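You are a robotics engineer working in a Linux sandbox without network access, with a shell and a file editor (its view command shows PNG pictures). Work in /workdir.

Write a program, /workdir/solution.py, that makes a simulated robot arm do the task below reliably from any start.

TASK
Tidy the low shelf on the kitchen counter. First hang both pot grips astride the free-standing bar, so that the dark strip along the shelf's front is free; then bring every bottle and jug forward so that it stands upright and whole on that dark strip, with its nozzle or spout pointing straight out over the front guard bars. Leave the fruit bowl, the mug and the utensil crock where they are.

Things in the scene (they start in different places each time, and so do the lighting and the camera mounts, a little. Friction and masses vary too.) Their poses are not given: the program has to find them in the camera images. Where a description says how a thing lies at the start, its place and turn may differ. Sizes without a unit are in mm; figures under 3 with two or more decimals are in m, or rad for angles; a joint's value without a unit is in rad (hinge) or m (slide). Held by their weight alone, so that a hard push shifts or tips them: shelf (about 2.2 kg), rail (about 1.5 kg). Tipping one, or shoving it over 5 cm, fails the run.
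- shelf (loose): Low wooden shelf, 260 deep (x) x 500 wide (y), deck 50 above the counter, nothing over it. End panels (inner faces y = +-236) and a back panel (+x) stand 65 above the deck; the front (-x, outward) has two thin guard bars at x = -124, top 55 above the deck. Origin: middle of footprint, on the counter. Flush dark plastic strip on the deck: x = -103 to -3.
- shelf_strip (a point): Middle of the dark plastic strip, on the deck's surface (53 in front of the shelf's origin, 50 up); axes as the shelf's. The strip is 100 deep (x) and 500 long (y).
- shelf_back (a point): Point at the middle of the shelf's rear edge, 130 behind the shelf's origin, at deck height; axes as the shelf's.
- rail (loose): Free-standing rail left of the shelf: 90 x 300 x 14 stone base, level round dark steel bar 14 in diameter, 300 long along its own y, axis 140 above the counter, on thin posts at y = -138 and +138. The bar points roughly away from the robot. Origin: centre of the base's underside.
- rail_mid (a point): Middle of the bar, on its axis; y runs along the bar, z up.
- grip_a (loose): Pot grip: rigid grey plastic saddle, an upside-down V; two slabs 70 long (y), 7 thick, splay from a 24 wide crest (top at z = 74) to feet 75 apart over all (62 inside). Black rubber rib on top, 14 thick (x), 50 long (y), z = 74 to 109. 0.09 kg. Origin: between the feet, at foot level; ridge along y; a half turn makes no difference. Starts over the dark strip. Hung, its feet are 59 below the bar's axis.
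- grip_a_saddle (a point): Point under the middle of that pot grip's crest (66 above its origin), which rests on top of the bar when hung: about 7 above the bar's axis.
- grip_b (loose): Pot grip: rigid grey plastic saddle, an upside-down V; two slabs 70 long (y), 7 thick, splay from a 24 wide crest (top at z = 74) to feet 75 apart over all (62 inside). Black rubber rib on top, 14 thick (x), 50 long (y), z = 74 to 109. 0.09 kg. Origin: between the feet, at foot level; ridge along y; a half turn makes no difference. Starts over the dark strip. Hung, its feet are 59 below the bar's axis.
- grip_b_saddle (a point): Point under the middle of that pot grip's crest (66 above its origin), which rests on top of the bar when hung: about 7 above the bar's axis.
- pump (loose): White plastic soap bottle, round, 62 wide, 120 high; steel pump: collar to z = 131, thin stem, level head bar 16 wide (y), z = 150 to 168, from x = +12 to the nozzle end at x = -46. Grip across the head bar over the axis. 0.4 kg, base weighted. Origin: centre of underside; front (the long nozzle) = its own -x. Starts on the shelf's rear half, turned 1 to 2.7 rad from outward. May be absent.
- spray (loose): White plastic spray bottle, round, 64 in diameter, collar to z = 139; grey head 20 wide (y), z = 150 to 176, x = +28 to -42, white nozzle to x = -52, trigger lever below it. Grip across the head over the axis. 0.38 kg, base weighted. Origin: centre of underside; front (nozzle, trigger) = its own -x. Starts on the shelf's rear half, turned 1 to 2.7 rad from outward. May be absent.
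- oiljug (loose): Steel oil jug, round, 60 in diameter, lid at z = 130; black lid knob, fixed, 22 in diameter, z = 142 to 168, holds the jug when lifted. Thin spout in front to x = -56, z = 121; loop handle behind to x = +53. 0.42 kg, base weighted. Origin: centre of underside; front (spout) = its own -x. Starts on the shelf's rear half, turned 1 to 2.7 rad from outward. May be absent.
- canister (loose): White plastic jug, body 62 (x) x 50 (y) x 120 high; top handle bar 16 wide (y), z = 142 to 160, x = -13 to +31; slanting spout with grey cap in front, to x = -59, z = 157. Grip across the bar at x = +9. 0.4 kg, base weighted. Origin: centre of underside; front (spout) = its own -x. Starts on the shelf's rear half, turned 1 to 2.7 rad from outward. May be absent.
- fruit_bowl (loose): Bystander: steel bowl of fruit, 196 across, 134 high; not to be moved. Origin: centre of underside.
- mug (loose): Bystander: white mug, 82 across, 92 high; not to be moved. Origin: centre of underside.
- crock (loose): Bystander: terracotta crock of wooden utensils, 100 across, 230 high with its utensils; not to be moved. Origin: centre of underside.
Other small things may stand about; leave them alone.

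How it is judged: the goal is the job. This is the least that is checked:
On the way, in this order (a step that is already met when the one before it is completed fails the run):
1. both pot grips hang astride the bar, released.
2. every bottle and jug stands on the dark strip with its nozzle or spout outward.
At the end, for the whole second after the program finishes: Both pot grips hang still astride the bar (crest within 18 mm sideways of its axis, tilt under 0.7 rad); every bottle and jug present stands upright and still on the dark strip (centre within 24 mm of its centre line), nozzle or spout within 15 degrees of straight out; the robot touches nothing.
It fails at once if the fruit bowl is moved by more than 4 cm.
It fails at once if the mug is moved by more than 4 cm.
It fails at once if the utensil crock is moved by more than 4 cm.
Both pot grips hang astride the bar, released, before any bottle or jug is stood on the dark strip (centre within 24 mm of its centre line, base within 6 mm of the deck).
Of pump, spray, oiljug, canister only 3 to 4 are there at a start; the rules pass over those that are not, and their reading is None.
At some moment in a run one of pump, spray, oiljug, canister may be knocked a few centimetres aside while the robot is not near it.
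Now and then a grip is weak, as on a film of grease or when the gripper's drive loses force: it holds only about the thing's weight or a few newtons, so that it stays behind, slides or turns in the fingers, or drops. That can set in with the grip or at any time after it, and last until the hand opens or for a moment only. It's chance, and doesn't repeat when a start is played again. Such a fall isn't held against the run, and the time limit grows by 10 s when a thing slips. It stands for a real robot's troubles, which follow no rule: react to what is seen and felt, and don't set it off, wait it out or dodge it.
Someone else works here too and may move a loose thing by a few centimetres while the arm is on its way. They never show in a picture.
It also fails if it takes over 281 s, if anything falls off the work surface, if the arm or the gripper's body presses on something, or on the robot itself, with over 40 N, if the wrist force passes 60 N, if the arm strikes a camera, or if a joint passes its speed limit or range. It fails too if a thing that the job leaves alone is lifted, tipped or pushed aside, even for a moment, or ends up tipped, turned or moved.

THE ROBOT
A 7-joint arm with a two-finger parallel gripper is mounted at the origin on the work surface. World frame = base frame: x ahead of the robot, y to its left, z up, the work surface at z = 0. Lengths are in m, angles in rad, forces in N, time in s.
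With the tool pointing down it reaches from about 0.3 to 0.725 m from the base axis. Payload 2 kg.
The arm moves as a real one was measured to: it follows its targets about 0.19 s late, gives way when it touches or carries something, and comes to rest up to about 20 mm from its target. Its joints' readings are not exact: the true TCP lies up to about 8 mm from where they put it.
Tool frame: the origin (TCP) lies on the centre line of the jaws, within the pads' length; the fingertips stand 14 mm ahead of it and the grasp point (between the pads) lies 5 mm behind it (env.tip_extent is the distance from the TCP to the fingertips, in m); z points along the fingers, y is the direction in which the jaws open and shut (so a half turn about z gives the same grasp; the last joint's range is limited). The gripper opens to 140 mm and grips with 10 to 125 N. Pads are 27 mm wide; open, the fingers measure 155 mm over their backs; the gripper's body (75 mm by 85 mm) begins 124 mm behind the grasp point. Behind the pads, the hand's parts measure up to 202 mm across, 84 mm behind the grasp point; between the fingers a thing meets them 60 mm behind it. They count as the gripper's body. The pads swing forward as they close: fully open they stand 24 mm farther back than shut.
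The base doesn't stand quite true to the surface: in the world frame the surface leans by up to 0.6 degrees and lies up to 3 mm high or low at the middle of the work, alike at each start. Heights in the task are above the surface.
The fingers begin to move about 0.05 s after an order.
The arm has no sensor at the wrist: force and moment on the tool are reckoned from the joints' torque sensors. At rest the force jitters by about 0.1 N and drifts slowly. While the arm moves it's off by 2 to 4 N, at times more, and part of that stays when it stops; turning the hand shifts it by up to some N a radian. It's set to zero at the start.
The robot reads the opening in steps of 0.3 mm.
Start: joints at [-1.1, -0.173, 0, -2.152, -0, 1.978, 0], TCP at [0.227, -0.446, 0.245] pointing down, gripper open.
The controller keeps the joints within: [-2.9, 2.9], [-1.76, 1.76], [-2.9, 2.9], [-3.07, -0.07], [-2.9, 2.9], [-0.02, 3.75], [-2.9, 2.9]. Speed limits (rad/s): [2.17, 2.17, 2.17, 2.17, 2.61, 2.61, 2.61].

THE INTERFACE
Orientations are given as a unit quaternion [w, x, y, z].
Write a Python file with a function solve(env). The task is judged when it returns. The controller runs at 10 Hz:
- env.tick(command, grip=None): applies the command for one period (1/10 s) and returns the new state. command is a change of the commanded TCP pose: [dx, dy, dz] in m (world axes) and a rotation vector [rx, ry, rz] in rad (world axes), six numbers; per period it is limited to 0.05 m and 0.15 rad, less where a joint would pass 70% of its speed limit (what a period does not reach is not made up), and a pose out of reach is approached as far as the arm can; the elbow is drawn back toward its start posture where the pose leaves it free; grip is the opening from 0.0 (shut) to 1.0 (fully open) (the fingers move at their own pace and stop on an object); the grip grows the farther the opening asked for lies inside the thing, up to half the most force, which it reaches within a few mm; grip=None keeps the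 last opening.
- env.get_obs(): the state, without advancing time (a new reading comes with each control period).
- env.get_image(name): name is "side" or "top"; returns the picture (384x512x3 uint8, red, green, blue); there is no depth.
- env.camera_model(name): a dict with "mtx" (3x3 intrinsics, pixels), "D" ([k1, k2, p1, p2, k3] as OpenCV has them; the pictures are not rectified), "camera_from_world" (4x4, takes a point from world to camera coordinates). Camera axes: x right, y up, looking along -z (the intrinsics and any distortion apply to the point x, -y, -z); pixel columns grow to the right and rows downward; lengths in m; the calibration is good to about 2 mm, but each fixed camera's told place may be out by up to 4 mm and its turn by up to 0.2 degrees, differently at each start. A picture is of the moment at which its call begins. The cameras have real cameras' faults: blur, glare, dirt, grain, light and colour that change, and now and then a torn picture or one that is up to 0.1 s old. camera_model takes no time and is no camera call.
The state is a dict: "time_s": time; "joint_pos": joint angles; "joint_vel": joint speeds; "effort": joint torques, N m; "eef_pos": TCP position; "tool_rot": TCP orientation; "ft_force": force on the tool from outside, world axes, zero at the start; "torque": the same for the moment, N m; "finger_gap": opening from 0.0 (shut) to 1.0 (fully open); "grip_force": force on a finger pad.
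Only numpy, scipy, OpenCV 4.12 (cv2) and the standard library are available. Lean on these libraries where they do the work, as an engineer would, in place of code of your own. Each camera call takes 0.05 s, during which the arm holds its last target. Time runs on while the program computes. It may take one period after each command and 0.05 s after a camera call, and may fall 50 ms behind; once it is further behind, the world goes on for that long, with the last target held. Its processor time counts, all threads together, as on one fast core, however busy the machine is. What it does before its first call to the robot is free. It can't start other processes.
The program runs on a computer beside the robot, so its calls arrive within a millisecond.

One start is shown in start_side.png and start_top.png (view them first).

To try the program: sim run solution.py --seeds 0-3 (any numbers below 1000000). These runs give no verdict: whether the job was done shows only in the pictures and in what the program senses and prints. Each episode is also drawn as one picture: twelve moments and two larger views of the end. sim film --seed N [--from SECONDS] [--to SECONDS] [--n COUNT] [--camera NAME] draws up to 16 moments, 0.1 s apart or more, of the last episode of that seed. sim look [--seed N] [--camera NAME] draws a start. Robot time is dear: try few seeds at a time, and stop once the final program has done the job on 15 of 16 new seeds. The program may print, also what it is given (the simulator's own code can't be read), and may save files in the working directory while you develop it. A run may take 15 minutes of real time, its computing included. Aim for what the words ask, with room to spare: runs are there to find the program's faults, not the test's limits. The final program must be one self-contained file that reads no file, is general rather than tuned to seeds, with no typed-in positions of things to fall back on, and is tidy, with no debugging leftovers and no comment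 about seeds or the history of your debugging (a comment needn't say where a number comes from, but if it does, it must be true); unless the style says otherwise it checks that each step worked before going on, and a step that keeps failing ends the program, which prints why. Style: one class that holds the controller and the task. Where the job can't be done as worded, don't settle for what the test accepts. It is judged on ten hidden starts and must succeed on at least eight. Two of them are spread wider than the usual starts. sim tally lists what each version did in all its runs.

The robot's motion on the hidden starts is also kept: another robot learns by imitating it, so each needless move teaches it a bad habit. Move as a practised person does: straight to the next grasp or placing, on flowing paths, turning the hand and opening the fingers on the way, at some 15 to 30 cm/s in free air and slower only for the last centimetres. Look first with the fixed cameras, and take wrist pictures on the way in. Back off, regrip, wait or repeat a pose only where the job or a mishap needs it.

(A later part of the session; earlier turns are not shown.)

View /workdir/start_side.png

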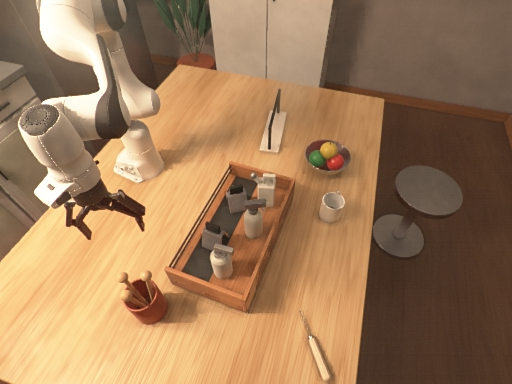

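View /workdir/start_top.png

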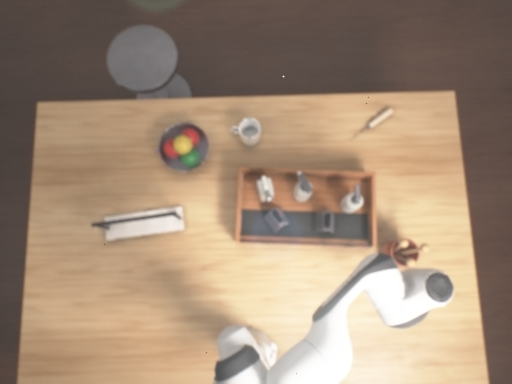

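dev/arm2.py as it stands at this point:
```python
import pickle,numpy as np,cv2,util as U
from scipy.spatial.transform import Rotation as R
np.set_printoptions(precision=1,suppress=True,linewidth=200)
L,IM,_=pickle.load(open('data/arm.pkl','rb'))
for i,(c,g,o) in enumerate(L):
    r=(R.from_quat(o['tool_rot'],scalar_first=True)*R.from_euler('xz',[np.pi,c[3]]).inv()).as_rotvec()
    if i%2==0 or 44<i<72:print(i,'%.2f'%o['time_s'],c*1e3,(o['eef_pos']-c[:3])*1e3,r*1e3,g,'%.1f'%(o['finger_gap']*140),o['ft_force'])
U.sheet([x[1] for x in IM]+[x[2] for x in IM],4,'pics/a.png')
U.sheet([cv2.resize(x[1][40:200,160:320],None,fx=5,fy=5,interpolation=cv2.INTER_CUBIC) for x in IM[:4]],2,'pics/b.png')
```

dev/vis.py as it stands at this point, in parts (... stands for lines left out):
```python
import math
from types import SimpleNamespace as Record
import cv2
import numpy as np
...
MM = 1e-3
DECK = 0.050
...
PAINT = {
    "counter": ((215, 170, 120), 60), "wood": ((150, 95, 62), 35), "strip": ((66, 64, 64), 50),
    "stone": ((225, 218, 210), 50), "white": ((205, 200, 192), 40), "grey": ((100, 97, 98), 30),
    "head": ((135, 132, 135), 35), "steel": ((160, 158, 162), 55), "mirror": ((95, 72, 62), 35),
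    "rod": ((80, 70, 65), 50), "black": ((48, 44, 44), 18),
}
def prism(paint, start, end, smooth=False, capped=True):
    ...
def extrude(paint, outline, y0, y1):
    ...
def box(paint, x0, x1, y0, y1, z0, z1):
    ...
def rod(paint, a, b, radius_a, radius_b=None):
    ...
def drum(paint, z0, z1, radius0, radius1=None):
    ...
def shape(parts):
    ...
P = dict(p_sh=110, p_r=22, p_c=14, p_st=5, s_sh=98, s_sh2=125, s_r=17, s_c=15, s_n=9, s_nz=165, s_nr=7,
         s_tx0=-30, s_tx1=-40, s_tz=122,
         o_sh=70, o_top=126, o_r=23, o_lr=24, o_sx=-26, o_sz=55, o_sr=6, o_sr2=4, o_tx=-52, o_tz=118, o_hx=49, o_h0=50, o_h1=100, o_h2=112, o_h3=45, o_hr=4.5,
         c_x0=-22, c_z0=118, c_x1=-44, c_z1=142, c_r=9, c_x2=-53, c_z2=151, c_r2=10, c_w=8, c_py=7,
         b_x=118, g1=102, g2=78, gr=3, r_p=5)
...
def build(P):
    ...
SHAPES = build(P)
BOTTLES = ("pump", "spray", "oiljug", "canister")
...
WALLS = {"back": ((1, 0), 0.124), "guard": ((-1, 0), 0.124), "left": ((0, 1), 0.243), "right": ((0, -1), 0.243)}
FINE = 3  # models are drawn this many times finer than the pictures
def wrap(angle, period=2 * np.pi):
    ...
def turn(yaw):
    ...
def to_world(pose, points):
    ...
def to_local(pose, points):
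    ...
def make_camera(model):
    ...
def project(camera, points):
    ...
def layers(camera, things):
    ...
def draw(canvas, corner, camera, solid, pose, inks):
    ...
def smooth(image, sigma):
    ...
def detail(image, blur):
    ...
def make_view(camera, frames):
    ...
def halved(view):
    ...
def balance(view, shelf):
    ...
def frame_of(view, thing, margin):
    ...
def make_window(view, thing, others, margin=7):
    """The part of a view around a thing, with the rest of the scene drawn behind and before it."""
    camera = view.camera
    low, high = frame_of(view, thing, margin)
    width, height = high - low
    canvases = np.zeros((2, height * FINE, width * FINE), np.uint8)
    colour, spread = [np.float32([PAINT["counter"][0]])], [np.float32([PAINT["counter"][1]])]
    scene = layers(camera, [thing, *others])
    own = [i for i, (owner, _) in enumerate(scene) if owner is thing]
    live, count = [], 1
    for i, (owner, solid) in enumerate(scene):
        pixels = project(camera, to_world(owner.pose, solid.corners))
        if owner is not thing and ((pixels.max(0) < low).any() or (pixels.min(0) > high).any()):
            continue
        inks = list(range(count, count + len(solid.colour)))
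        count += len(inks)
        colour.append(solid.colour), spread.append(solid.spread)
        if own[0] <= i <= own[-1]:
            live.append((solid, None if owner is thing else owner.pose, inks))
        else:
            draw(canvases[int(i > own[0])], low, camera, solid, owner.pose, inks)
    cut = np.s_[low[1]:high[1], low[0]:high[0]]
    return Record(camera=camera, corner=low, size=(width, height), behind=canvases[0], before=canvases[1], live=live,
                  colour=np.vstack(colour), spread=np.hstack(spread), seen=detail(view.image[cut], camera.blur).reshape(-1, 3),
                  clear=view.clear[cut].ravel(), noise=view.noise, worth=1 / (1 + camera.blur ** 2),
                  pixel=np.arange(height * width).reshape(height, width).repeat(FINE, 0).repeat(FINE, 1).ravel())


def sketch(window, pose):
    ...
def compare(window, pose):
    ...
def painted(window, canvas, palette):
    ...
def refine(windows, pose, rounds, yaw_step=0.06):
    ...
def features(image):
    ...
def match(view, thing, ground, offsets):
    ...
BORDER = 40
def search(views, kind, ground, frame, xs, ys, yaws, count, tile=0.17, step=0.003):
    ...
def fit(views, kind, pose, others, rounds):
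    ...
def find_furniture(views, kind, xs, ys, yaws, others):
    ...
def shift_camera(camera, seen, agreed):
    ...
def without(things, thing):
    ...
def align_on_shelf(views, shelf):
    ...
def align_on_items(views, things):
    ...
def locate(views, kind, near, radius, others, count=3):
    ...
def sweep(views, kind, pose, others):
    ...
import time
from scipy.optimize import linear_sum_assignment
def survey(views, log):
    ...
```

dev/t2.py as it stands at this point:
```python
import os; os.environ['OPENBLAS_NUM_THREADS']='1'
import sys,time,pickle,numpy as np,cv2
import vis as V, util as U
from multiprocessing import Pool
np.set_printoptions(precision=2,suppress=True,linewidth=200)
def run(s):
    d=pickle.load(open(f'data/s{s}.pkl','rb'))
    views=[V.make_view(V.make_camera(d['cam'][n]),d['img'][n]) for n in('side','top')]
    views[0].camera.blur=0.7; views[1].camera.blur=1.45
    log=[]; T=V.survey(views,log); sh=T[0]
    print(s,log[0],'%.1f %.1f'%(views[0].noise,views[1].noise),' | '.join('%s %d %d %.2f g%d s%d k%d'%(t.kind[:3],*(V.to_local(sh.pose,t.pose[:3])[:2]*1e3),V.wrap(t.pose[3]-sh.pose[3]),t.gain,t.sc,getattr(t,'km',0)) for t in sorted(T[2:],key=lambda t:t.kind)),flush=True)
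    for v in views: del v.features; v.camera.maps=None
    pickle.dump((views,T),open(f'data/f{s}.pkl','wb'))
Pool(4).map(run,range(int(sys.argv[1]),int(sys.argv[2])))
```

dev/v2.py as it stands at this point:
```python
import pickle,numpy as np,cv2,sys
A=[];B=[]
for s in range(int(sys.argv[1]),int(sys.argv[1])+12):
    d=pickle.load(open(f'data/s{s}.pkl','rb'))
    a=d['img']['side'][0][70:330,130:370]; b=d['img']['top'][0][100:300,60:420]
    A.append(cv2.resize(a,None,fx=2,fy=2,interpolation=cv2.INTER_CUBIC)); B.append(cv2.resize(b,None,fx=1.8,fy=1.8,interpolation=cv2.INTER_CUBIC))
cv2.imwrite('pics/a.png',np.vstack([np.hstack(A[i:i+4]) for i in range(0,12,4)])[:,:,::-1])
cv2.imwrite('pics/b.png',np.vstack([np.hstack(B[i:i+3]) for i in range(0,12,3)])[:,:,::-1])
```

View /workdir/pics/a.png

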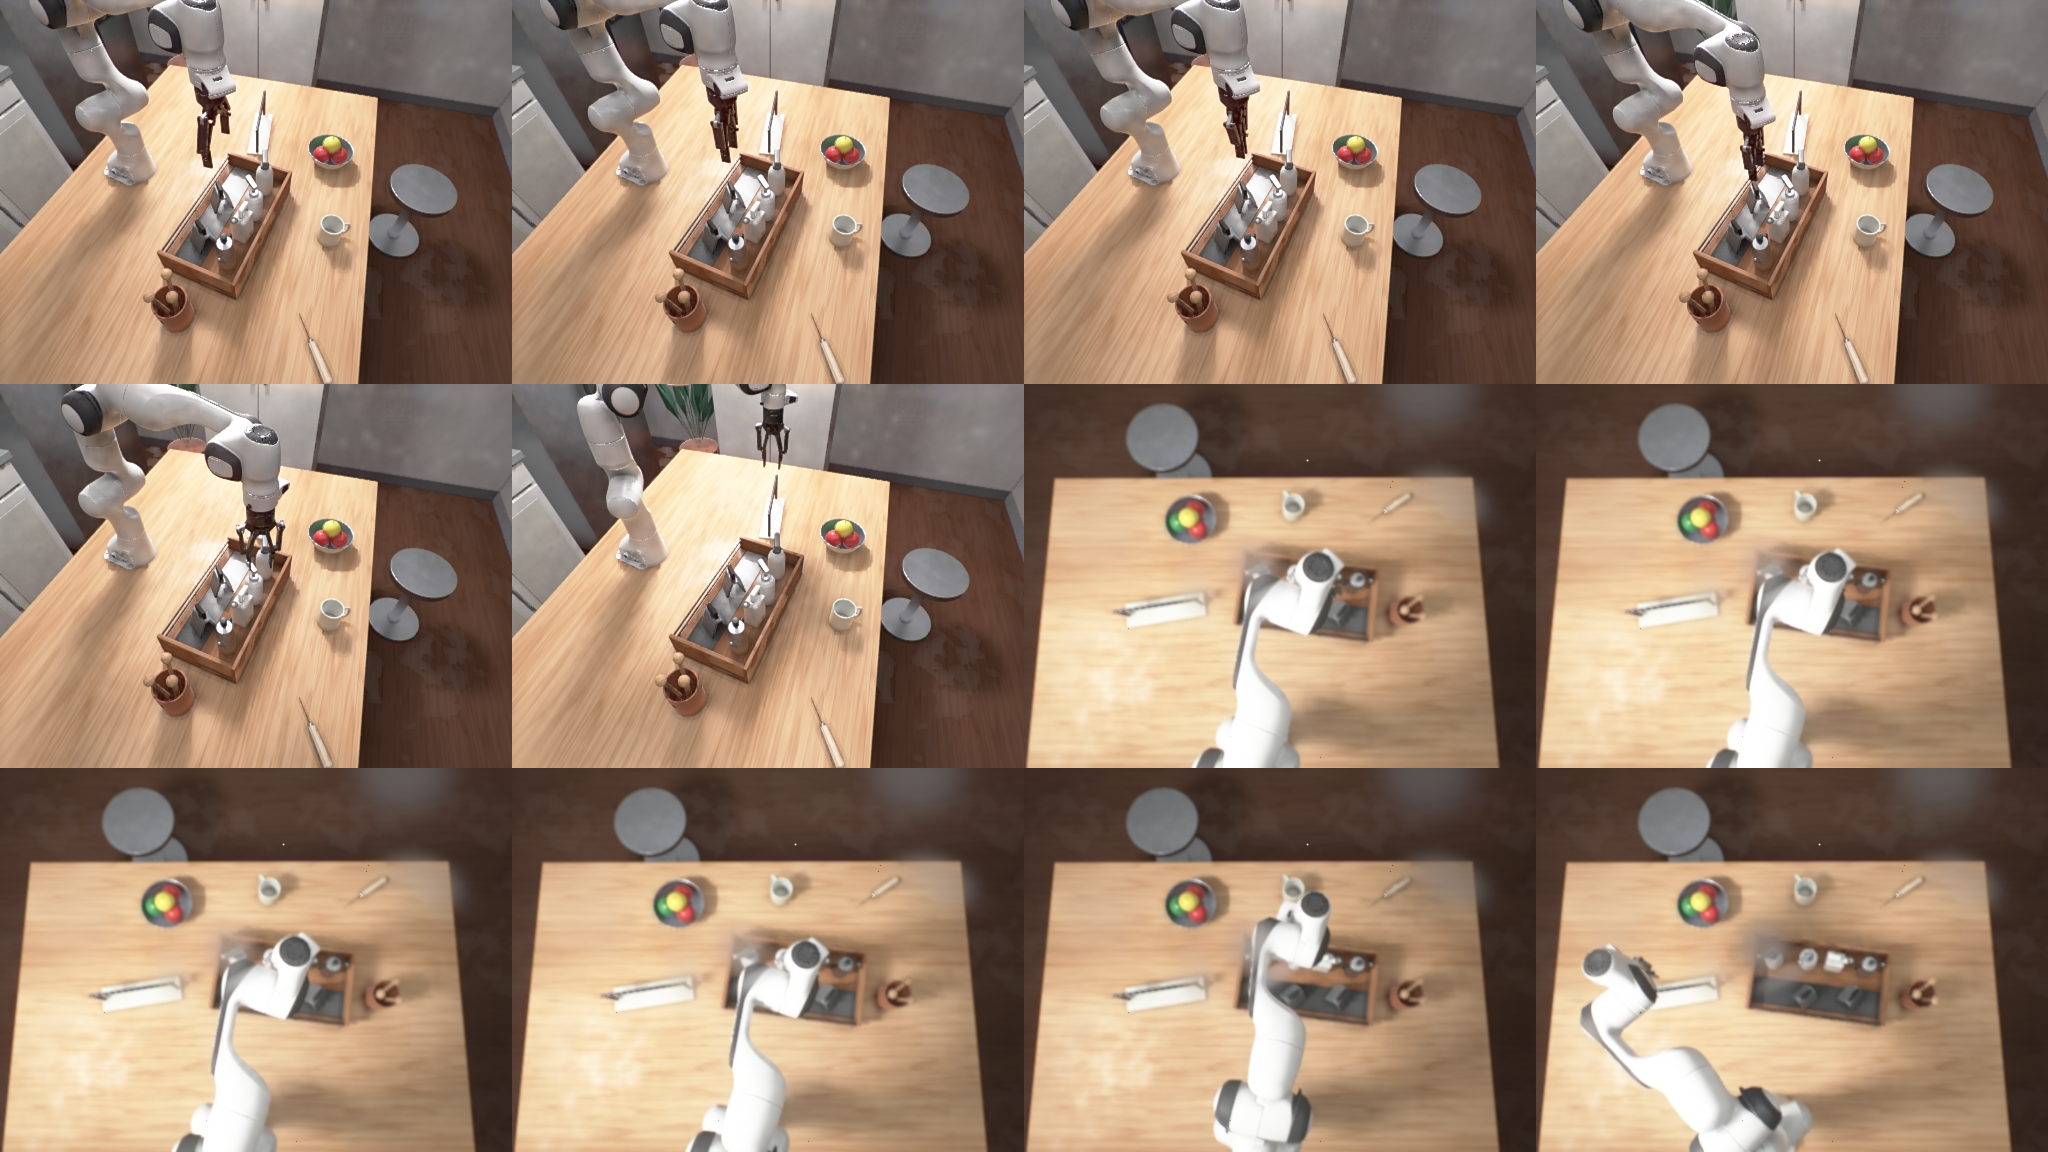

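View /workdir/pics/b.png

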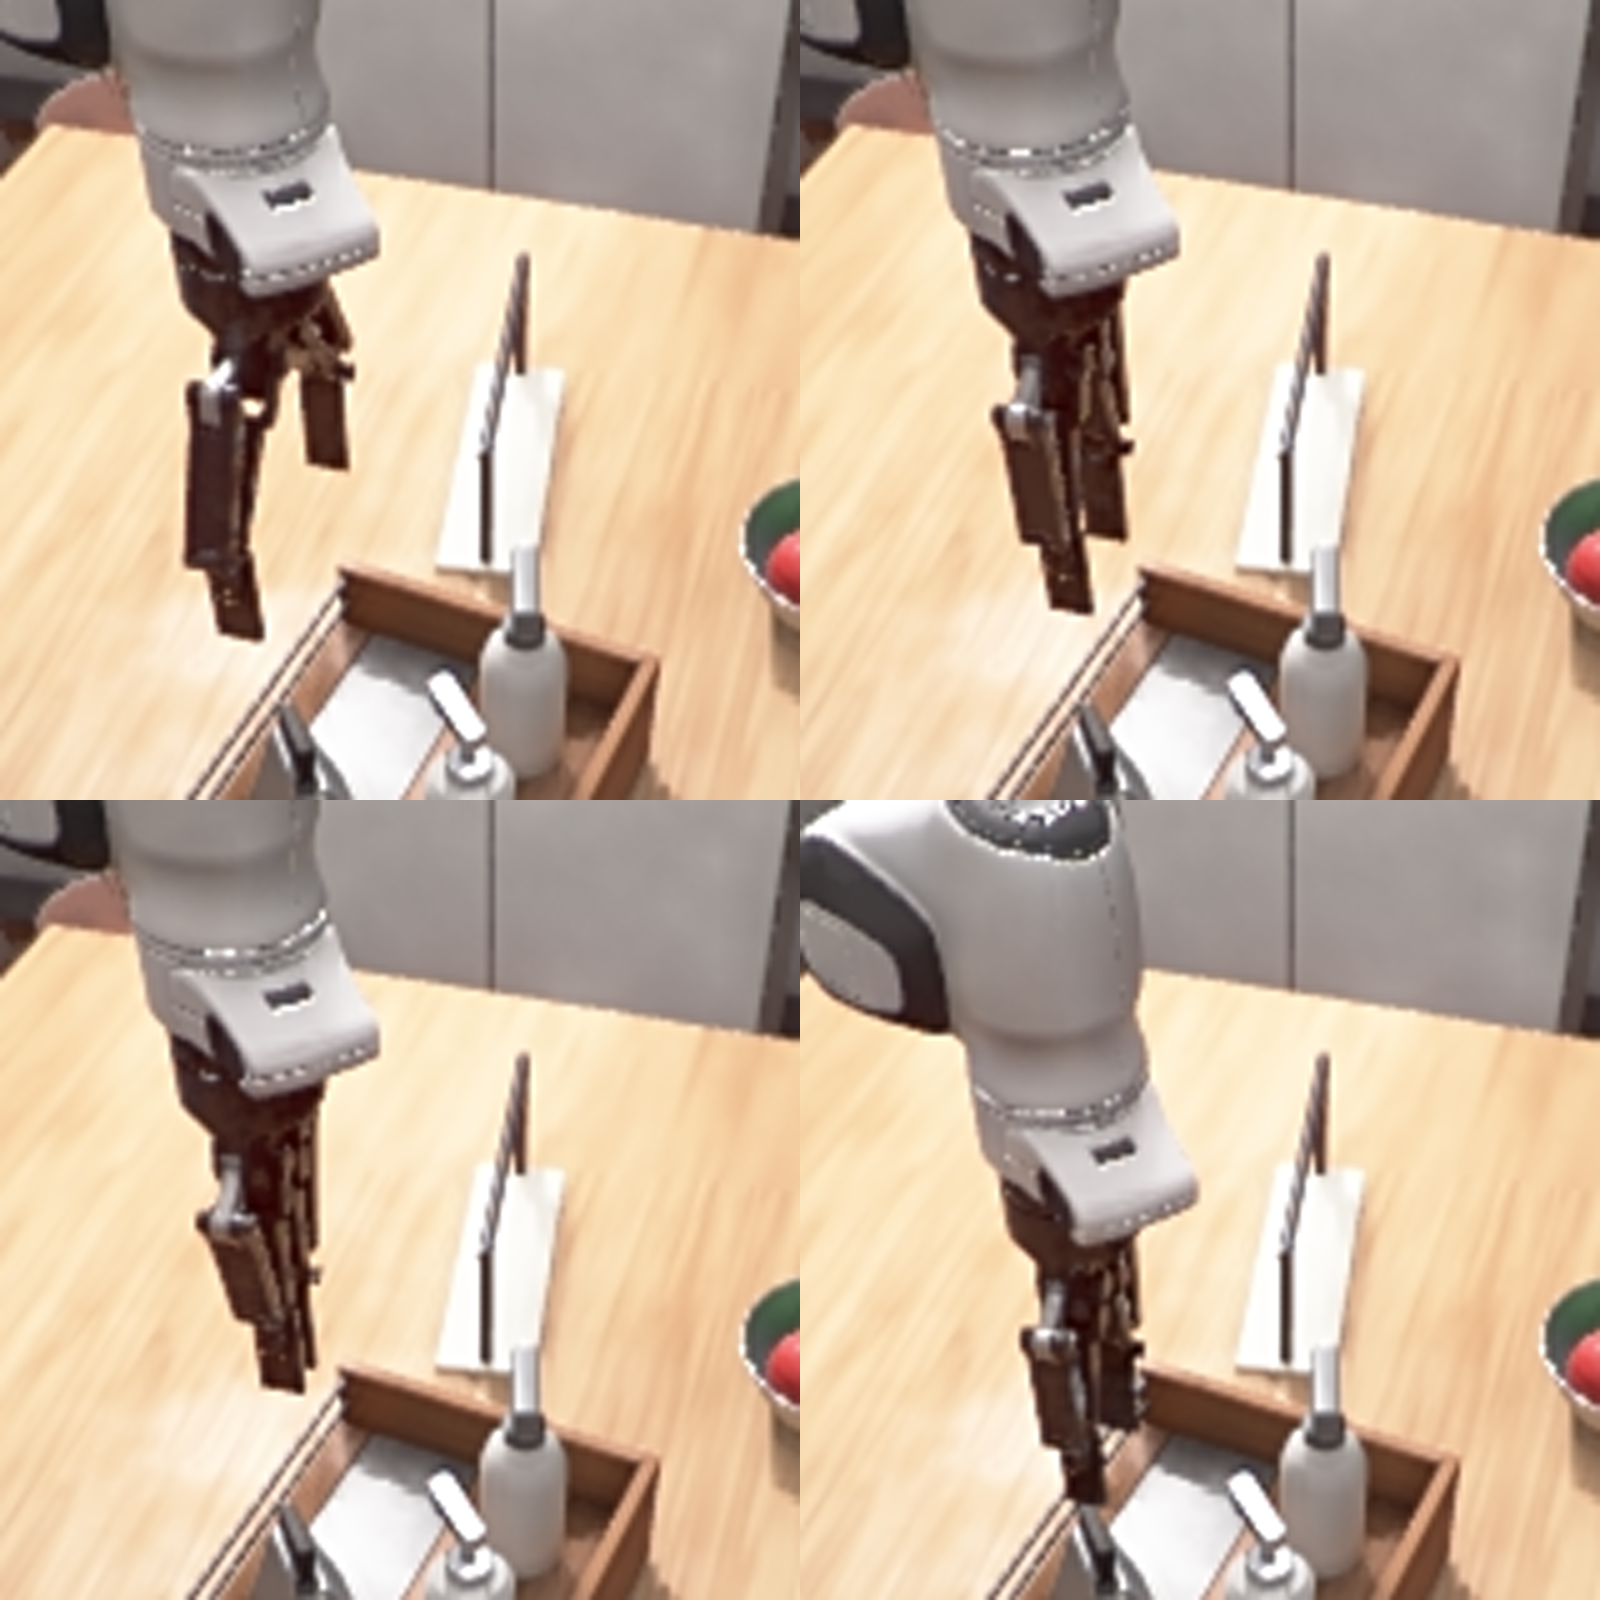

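```bash
cd /workdir; cat > dev/arm3.py <<'E'
import pickle,numpy as np
from scipy.spatial.transform import Rotation as R
np.set_printoptions(precision=3,suppress=True,linewidth=200)
L,IM,_=pickle.load(open('data/arm.pkl','rb'))
c=np.diff([l[0][:3] for l in L],axis=0);p=np.diff([l[2]['eef_pos'] for l in L],axis=0)
A=np.array([c[7-i:len(c)-i].ravel() for i in range(7)]).T
print(np.linalg.lstsq(A,p[7:].ravel(),rcond=None)[0])
for l in L[::12]:
    o=l[2];print(o['joint_pos'],round(np.arctan2(*o['eef_pos'][1::-1])-(R.from_quat(o['tool_rot'],scalar_first=True)).as_euler('ZYX')[0]-o['joint_pos'][6],3))
E
python3 dev/arm3.py
cat > solution.py <<'E'
"""Tidies the kitchen shelf: hangs both pot grips on the bar, then lines the bottles up on the dark strip.

Things are found by drawing their models into both camera views and fitting them to the pictures.
A thing's pose is (x, y, z, yaw); the tool's pose is (x, y, z, yaw, tilt), tilted about its jaw axis.
"""
import itertools
import math
import time
from types import SimpleNamespace as Record

import cv2
import numpy as np
from scipy.optimize import isotonic_regression, linear_sum_assignment
from scipy.spatial.transform import Rotation

cv2.setNumThreads(1)

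MM = 1e-3
DECK = 0.050  # height of the shelf's deck
STRIP_X = -0.053  # the strip's centre line, in the shelf's frame
STRIP_END = 0.170  # bottles are stood no farther than this from the strip's middle
PITCH = 0.085  # least distance between bottles on the strip
HUNG_Z = 0.081  # height of a hung pot grip's feet
BOTTLES = ("pump", "spray", "oiljug", "canister")
FURNITURE = ("shelf", "rail")

STROKE = 0.140  # widest opening of the jaws
FINGERTIP = 0.014  # from the TCP to the fingertips
WRIST_LIMIT = 2.80  # usable range of the last joint
ARM_SPAN = 0.695  # usable distance from shoulder to wrist
SPEED = 0.028  # free travel per period
TURN_SPEED = 0.13
LAG = np.array([0.08, 0.33, 0.30, 0.16, 0.08, 0.05])  # share of a step that the arm makes in each period
THINKING = 0.045  # no new check of a picture is begun later than this in a period
ATTEMPTS = 5

FINE = 3  # models are drawn this many times finer than the pictures
BORDER = 40  # padding of the feature images, in pixels
BLUR = {"side": 0.7, "top": 1.45}
EVIDENCE = 40  # least gain in a fit that counts as having seen a thing

# Usual colour (red, green, blue) of each material, and how far a face may stray from it.
PAINT = {
    "counter": ((215, 160, 105), 60), "wood": ((150, 95, 62), 35), "strip": ((76, 64, 54), 50),
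    "stone": ((235, 200, 162), 50), "white": ((195, 164, 135), 40), "grey": ((102, 84, 71), 30),
    "head": ((145, 122, 103), 35), "steel": ((165, 140, 120), 55), "mirror": ((100, 70, 53), 30),
    "rod": ((80, 64, 52), 50), "black": ((52, 43, 37), 20),
}


# ---------------------------------------------------------------- geometry

def wrap(angle, period=2 * np.pi):
    return (angle + period / 2) % period - period / 2


def turn(yaw):
    c, s = math.cos(yaw), math.sin(yaw)
    return np.array([[c, -s, 0], [s, c, 0], [0, 0, 1]])


def to_world(pose, points):
    return np.asarray(points) @ turn(pose[3]).T + pose[:3]


def to_local(pose, points):
    return (np.asarray(points) - pose[:3]) @ turn(pose[3])


def tool_rotation(pose):
    return Rotation.from_euler("ZYX", [pose[3], pose[4], np.pi])


def without(things, thing):
    return [t for t in things if t is not thing]


# ---------------------------------------------------------------- models (sizes in mm)

def prism(paint, start, end, rounded=False, capped=True):
    """Convex solid between two matching polygons."""
    n = len(start)
    faces = [np.arange(n), np.arange(n, 2 * n)] if capped else []
    if not rounded:
        faces += [np.array([i, (i + 1) % n, n + (i + 1) % n, n + i]) for i in range(n)]
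    return Record(paint=paint, corners=np.vstack([start, end]) * MM, faces=faces, rounded=rounded)


def extrude(paint, outline, y0, y1):
    return prism(paint, [(x, y0, z) for x, z in outline], [(x, y1, z) for x, z in outline])


def box(paint, x0, x1, y0, y1, z0, z1):
    return extrude(paint, [(x0, z0), (x1, z0), (x1, z1), (x0, z1)], y0, y1)


def rod(paint, a, b, radius, end_radius=None):
    a, b = np.array(a, float), np.array(b, float)
    angle = np.linspace(0, 2 * np.pi, 24 if radius > 18 else 12, endpoint=False)
    ring = np.c_[np.cos(angle), np.sin(angle)] @ np.linalg.svd((b - a)[None])[2][1:]
    return prism(paint, a + radius * ring, b + (end_radius or radius) * ring, rounded=True, capped=radius > 10)


def drum(paint, z0, z1, radius, top_radius=None):
    return rod(paint, (0, 0, z0), (0, 0, z1), radius, top_radius)


def shape(*parts):
    """Gathers parts for drawing. Each flat face, round side or run of thin rods is a patch of one colour."""
    patches, pieces, first = [], [], 0
    for part in parts:
        faces, side = [], None
        for face in part.faces:
            a, b, c = part.corners[face[:3]]
            normal = np.cross(b - a, c - a)
            normal *= np.sign(normal @ (a - part.corners.mean(0))) / np.linalg.norm(normal)
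            faces.append((len(patches), first + face))
            patches.append((normal, normal @ a, part.paint))
        if part.rounded:
            if faces or not pieces or pieces[-1][1] or patches[-1][2] != part.paint:
                patches.append((np.zeros(3), -1.0, part.paint))
            side = (len(patches) - 1, slice(first, first + len(part.corners)))
        pieces.append((side, faces))
        first += len(part.corners)
    normals, offsets, paints = zip(*patches)
    return Record(corners=np.vstack([p.corners for p in parts]), middles=np.array([p.corners.mean(0) for p in parts]),
                  pieces=pieces, normals=np.array(normals), offsets=np.array(offsets),
                  colour=np.float32([PAINT[p][0] for p in paints]), spread=np.float32([PAINT[p][1] for p in paints]))


SHAPES = {
    "deck": shape(box("wood", -130, 118, -236, 236, 0, 50)),
    "strip": shape(box("strip", -103, -3, -236, 236, 49.9, 50)),
    "left": shape(box("wood", -130, 130, 236, 250, 0, 115)),
    "right": shape(box("wood", -130, 130, -250, -236, 0, 115)),
    "back": shape(box("wood", 118, 130, -236, 236, 0, 115)),
    "guard": shape(*[rod("rod", (-124, -236, z), (-124, 236, z), 3) for z in (78, 102)]),
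    "stone": shape(box("stone", -45, 45, -150, 150, 0, 14)),
    "posts": shape(*[rod("rod", (0, y, 14), (0, y, 135), 5) for y in (-138, 138)]),
    "bar": shape(rod("rod", (0, -150, 140), (0, 150, 140), 7)),
    "grip": shape(*[extrude("grey", [(s * 37.5, 0), (s * 31, 0), (s * 6, 70), (s * 12, 74)], -35, 35) for s in (-1, 1)],
                  box("grey", -12, 12, -35, 35, 66, 74), box("black", -7, 7, -25, 25, 74, 109)),
    "pump": shape(drum("white", 0, 107, 31), drum("white", 107, 120, 31, 25), drum("steel", 120, 131, 16),
                  drum("steel", 131, 150, 5), box("steel", -46, 12, -8, 8, 150, 168)),
    "spray": shape(drum("white", 0, 98, 32), drum("white", 98, 125, 32, 21), drum("grey", 125, 139, 15),
                   drum("grey", 139, 150, 6), box("head", -42, 28, -10, 10, 150, 176),
                   rod("white", (-42, 0, 167), (-52, 0, 167), 6), rod("white", (-27, 0, 150), (-36, 0, 122), 4)),
    "oiljug": shape(drum("mirror", 0, 70, 30), drum("mirror", 70, 127, 30, 24), drum("steel", 127, 130, 23),
                    drum("black", 130, 142, 6), drum("black", 142, 168, 11),
                    rod("mirror", (-26, 0, 52), (-51, 0, 117), 6, 5), rod("steel", (-51, 0, 115), (-51, 0, 120), 4),
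                    rod("black", (25, 0, 107), (48, 0, 96), 4.5), rod("black", (48, 0, 98), (48, 0, 50), 4.5),
                    rod("black", (48, 0, 52), (30, 0, 42), 4.5)),
    "canister": shape(box("white", -31, 31, -25, 25, 0, 120), box("white", -13, -5, -8, 8, 120, 142),
                      box("white", 23, 31, -8, 8, 120, 142), box("white", -13, 31, -8, 8, 142, 160),
                      rod("white", (-21, 0, 120), (-42, 0, 147), 8), rod("head", (-42, 0, 147), (-50, 0, 157), 9)),
}
# The shelf's walls: outward direction and distance from its middle (m).
WALLS = {"back": ((1, 0), 0.124), "guard": ((-1, 0), 0.124), "left": ((0, 1), 0.243), "right": ((0, -1), 0.243)}

# Where the TCP goes on each thing, the tool's turn against the thing, and the width between the pads (m).
HOLDS = {
    "grip": Record(point=(0, 0, 0.099), yaw=np.pi / 2, width=0.014),
    "pump": Record(point=(-0.002, 0, 0.157), yaw=0.0, width=0.016),
    "spray": Record(point=(0, 0, 0.164), yaw=0.0, width=0.020),
    "oiljug": Record(point=(0, 0, 0.156), yaw=0.0, width=0.022),
    "canister": Record(point=(0.009, 0, 0.150), yaw=0.0, width=0.016),
}


def row(a, b, count, radius, z0, z1):
    """A row of upright cylinders (x, y, radius, bottom, top); room is reckoned between such cylinders."""
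    return [(x, y, radius, z0, z1) for x, y in np.linspace(a, b, count)]


BULK = {kind: np.array(cylinders) * MM for kind, cylinders in {
    "shelf": row((-124, -243), (124, -243), 12, 8, 0, 115) + row((-124, 243), (124, 243), 12, 8, 0, 115)
    + row((124, -222), (124, 222), 20, 8, 0, 115) + row((-124, -222), (-124, 222), 20, 5, 0, 105),
    "rail": row((0, -144), (0, 144), 17, 7, 133, 147) + row((0, -138), (0, 138), 2, 6, 0, 140),
    "grip": row((0, -18), (0, 18), 4, 7, 74, 109) + row((0, -21), (0, 21), 3, 16, 55, 74)
    + row((-11, -22), (-11, 22), 3, 15, 28, 55) + row((11, -22), (11, 22), 3, 15, 28, 55)
    + row((-26, -24), (-26, 24), 3, 13, 0, 28) + row((26, -24), (26, 24), 3, 13, 0, 28),
    "pump": [(0, 0, 31, 0, 120), (0, 0, 15, 120, 131)] + row((-39, 0), (5, 0), 4, 8, 148, 168),
    "spray": [(0, 0, 32, 0, 120), (0, 0, 16, 120, 139), (-34, 0, 8, 118, 150)] + row((-43, 0), (19, 0), 5, 10, 150, 176),
    "oiljug": [(0, 0, 30, 0, 130), (0, 0, 11, 130, 168), (-36, 0, 8, 55, 105), (-49, 0, 7, 90, 122), (43, 0, 10, 36, 112)],
    "canister": row((-19, -13), (19, -13), 3, 15, 0, 120) + row((-19, 13), (19, 13), 3, 15, 0, 120)
    + row((-6, 0), (24, 0), 3, 8, 120, 160) + [(-33, 0, 10, 120, 150), (-49, 0, 10, 138, 164)],
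}.items()}


def hand_bulk(opening, tilt):
    """Cylinders that cover the pads, their links and the gripper's body, about the TCP."""
    half, c, s = opening / MM / 2, math.cos(tilt), math.sin(tilt)
    pieces = [(x, half + 4, 5, z0, z0 + 31) for x in (-9, 9) for z0 in (-14, 17)]
    pieces += [(0, half + 15, 18, 50, 80), (0, max(half + 15, 40), 19, 80, 115), (0, 45, 22, 115, 170), (0, 5, 42, 125, 220)]
    return MM * np.array([(c * x + s * (z0 + z1) / 2, side * y, radius, c * z0 - s * x, c * z1 - s * x)
                          for x, y, radius, z0, z1 in pieces for side in (-1, 1)])


def moved_bulk(cylinders, poses):
    """Cylinders at each of some poses, indexed by pose and cylinder."""
    x, y, z, yaw = np.atleast_2d(poses).T[:4, :, None]
    u, v, radius, bottom, top = cylinders.T
    c, s = np.cos(yaw), np.sin(yaw)
    return np.stack([x + c * u - s * v, y + s * u + c * v, radius + 0 * z, bottom + z, top + z], -1)


def bulk_of(things):
    return np.vstack([moved_bulk(BULK[t.kind], t.pose)[0] for t in things])


# ---------------------------------------------------------------- cameras and pictures

def make_camera(name, model):
    extrinsic = np.diag([1.0, -1.0, -1.0]) @ np.asarray(model["camera_from_world"])[:3]
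    mtx = np.asarray(model["mtx"])
    maps = cv2.initUndistortRectifyMap(mtx, np.asarray(model["D"]), None, mtx, (512, 384), cv2.CV_16SC2)
    return Record(name=name, matrix=mtx @ extrinsic, eye=-extrinsic[:, :3].T @ extrinsic[:, 3], focal=mtx[0, 0],
                  maps=maps, blur=BLUR[name], noise=15.0)


def project(camera, points):
    rays = points @ camera.matrix[:, :3].T + camera.matrix[:, 3]
    return rays[..., :2] / rays[..., 2:]


def shift_camera(camera, seen, agreed):
    """Moves a camera model so that what it saw at one pose appears at the agreed one."""
    rotation = turn(seen[3] - agreed[3])
    offset = seen[:3] - rotation @ agreed[:3]
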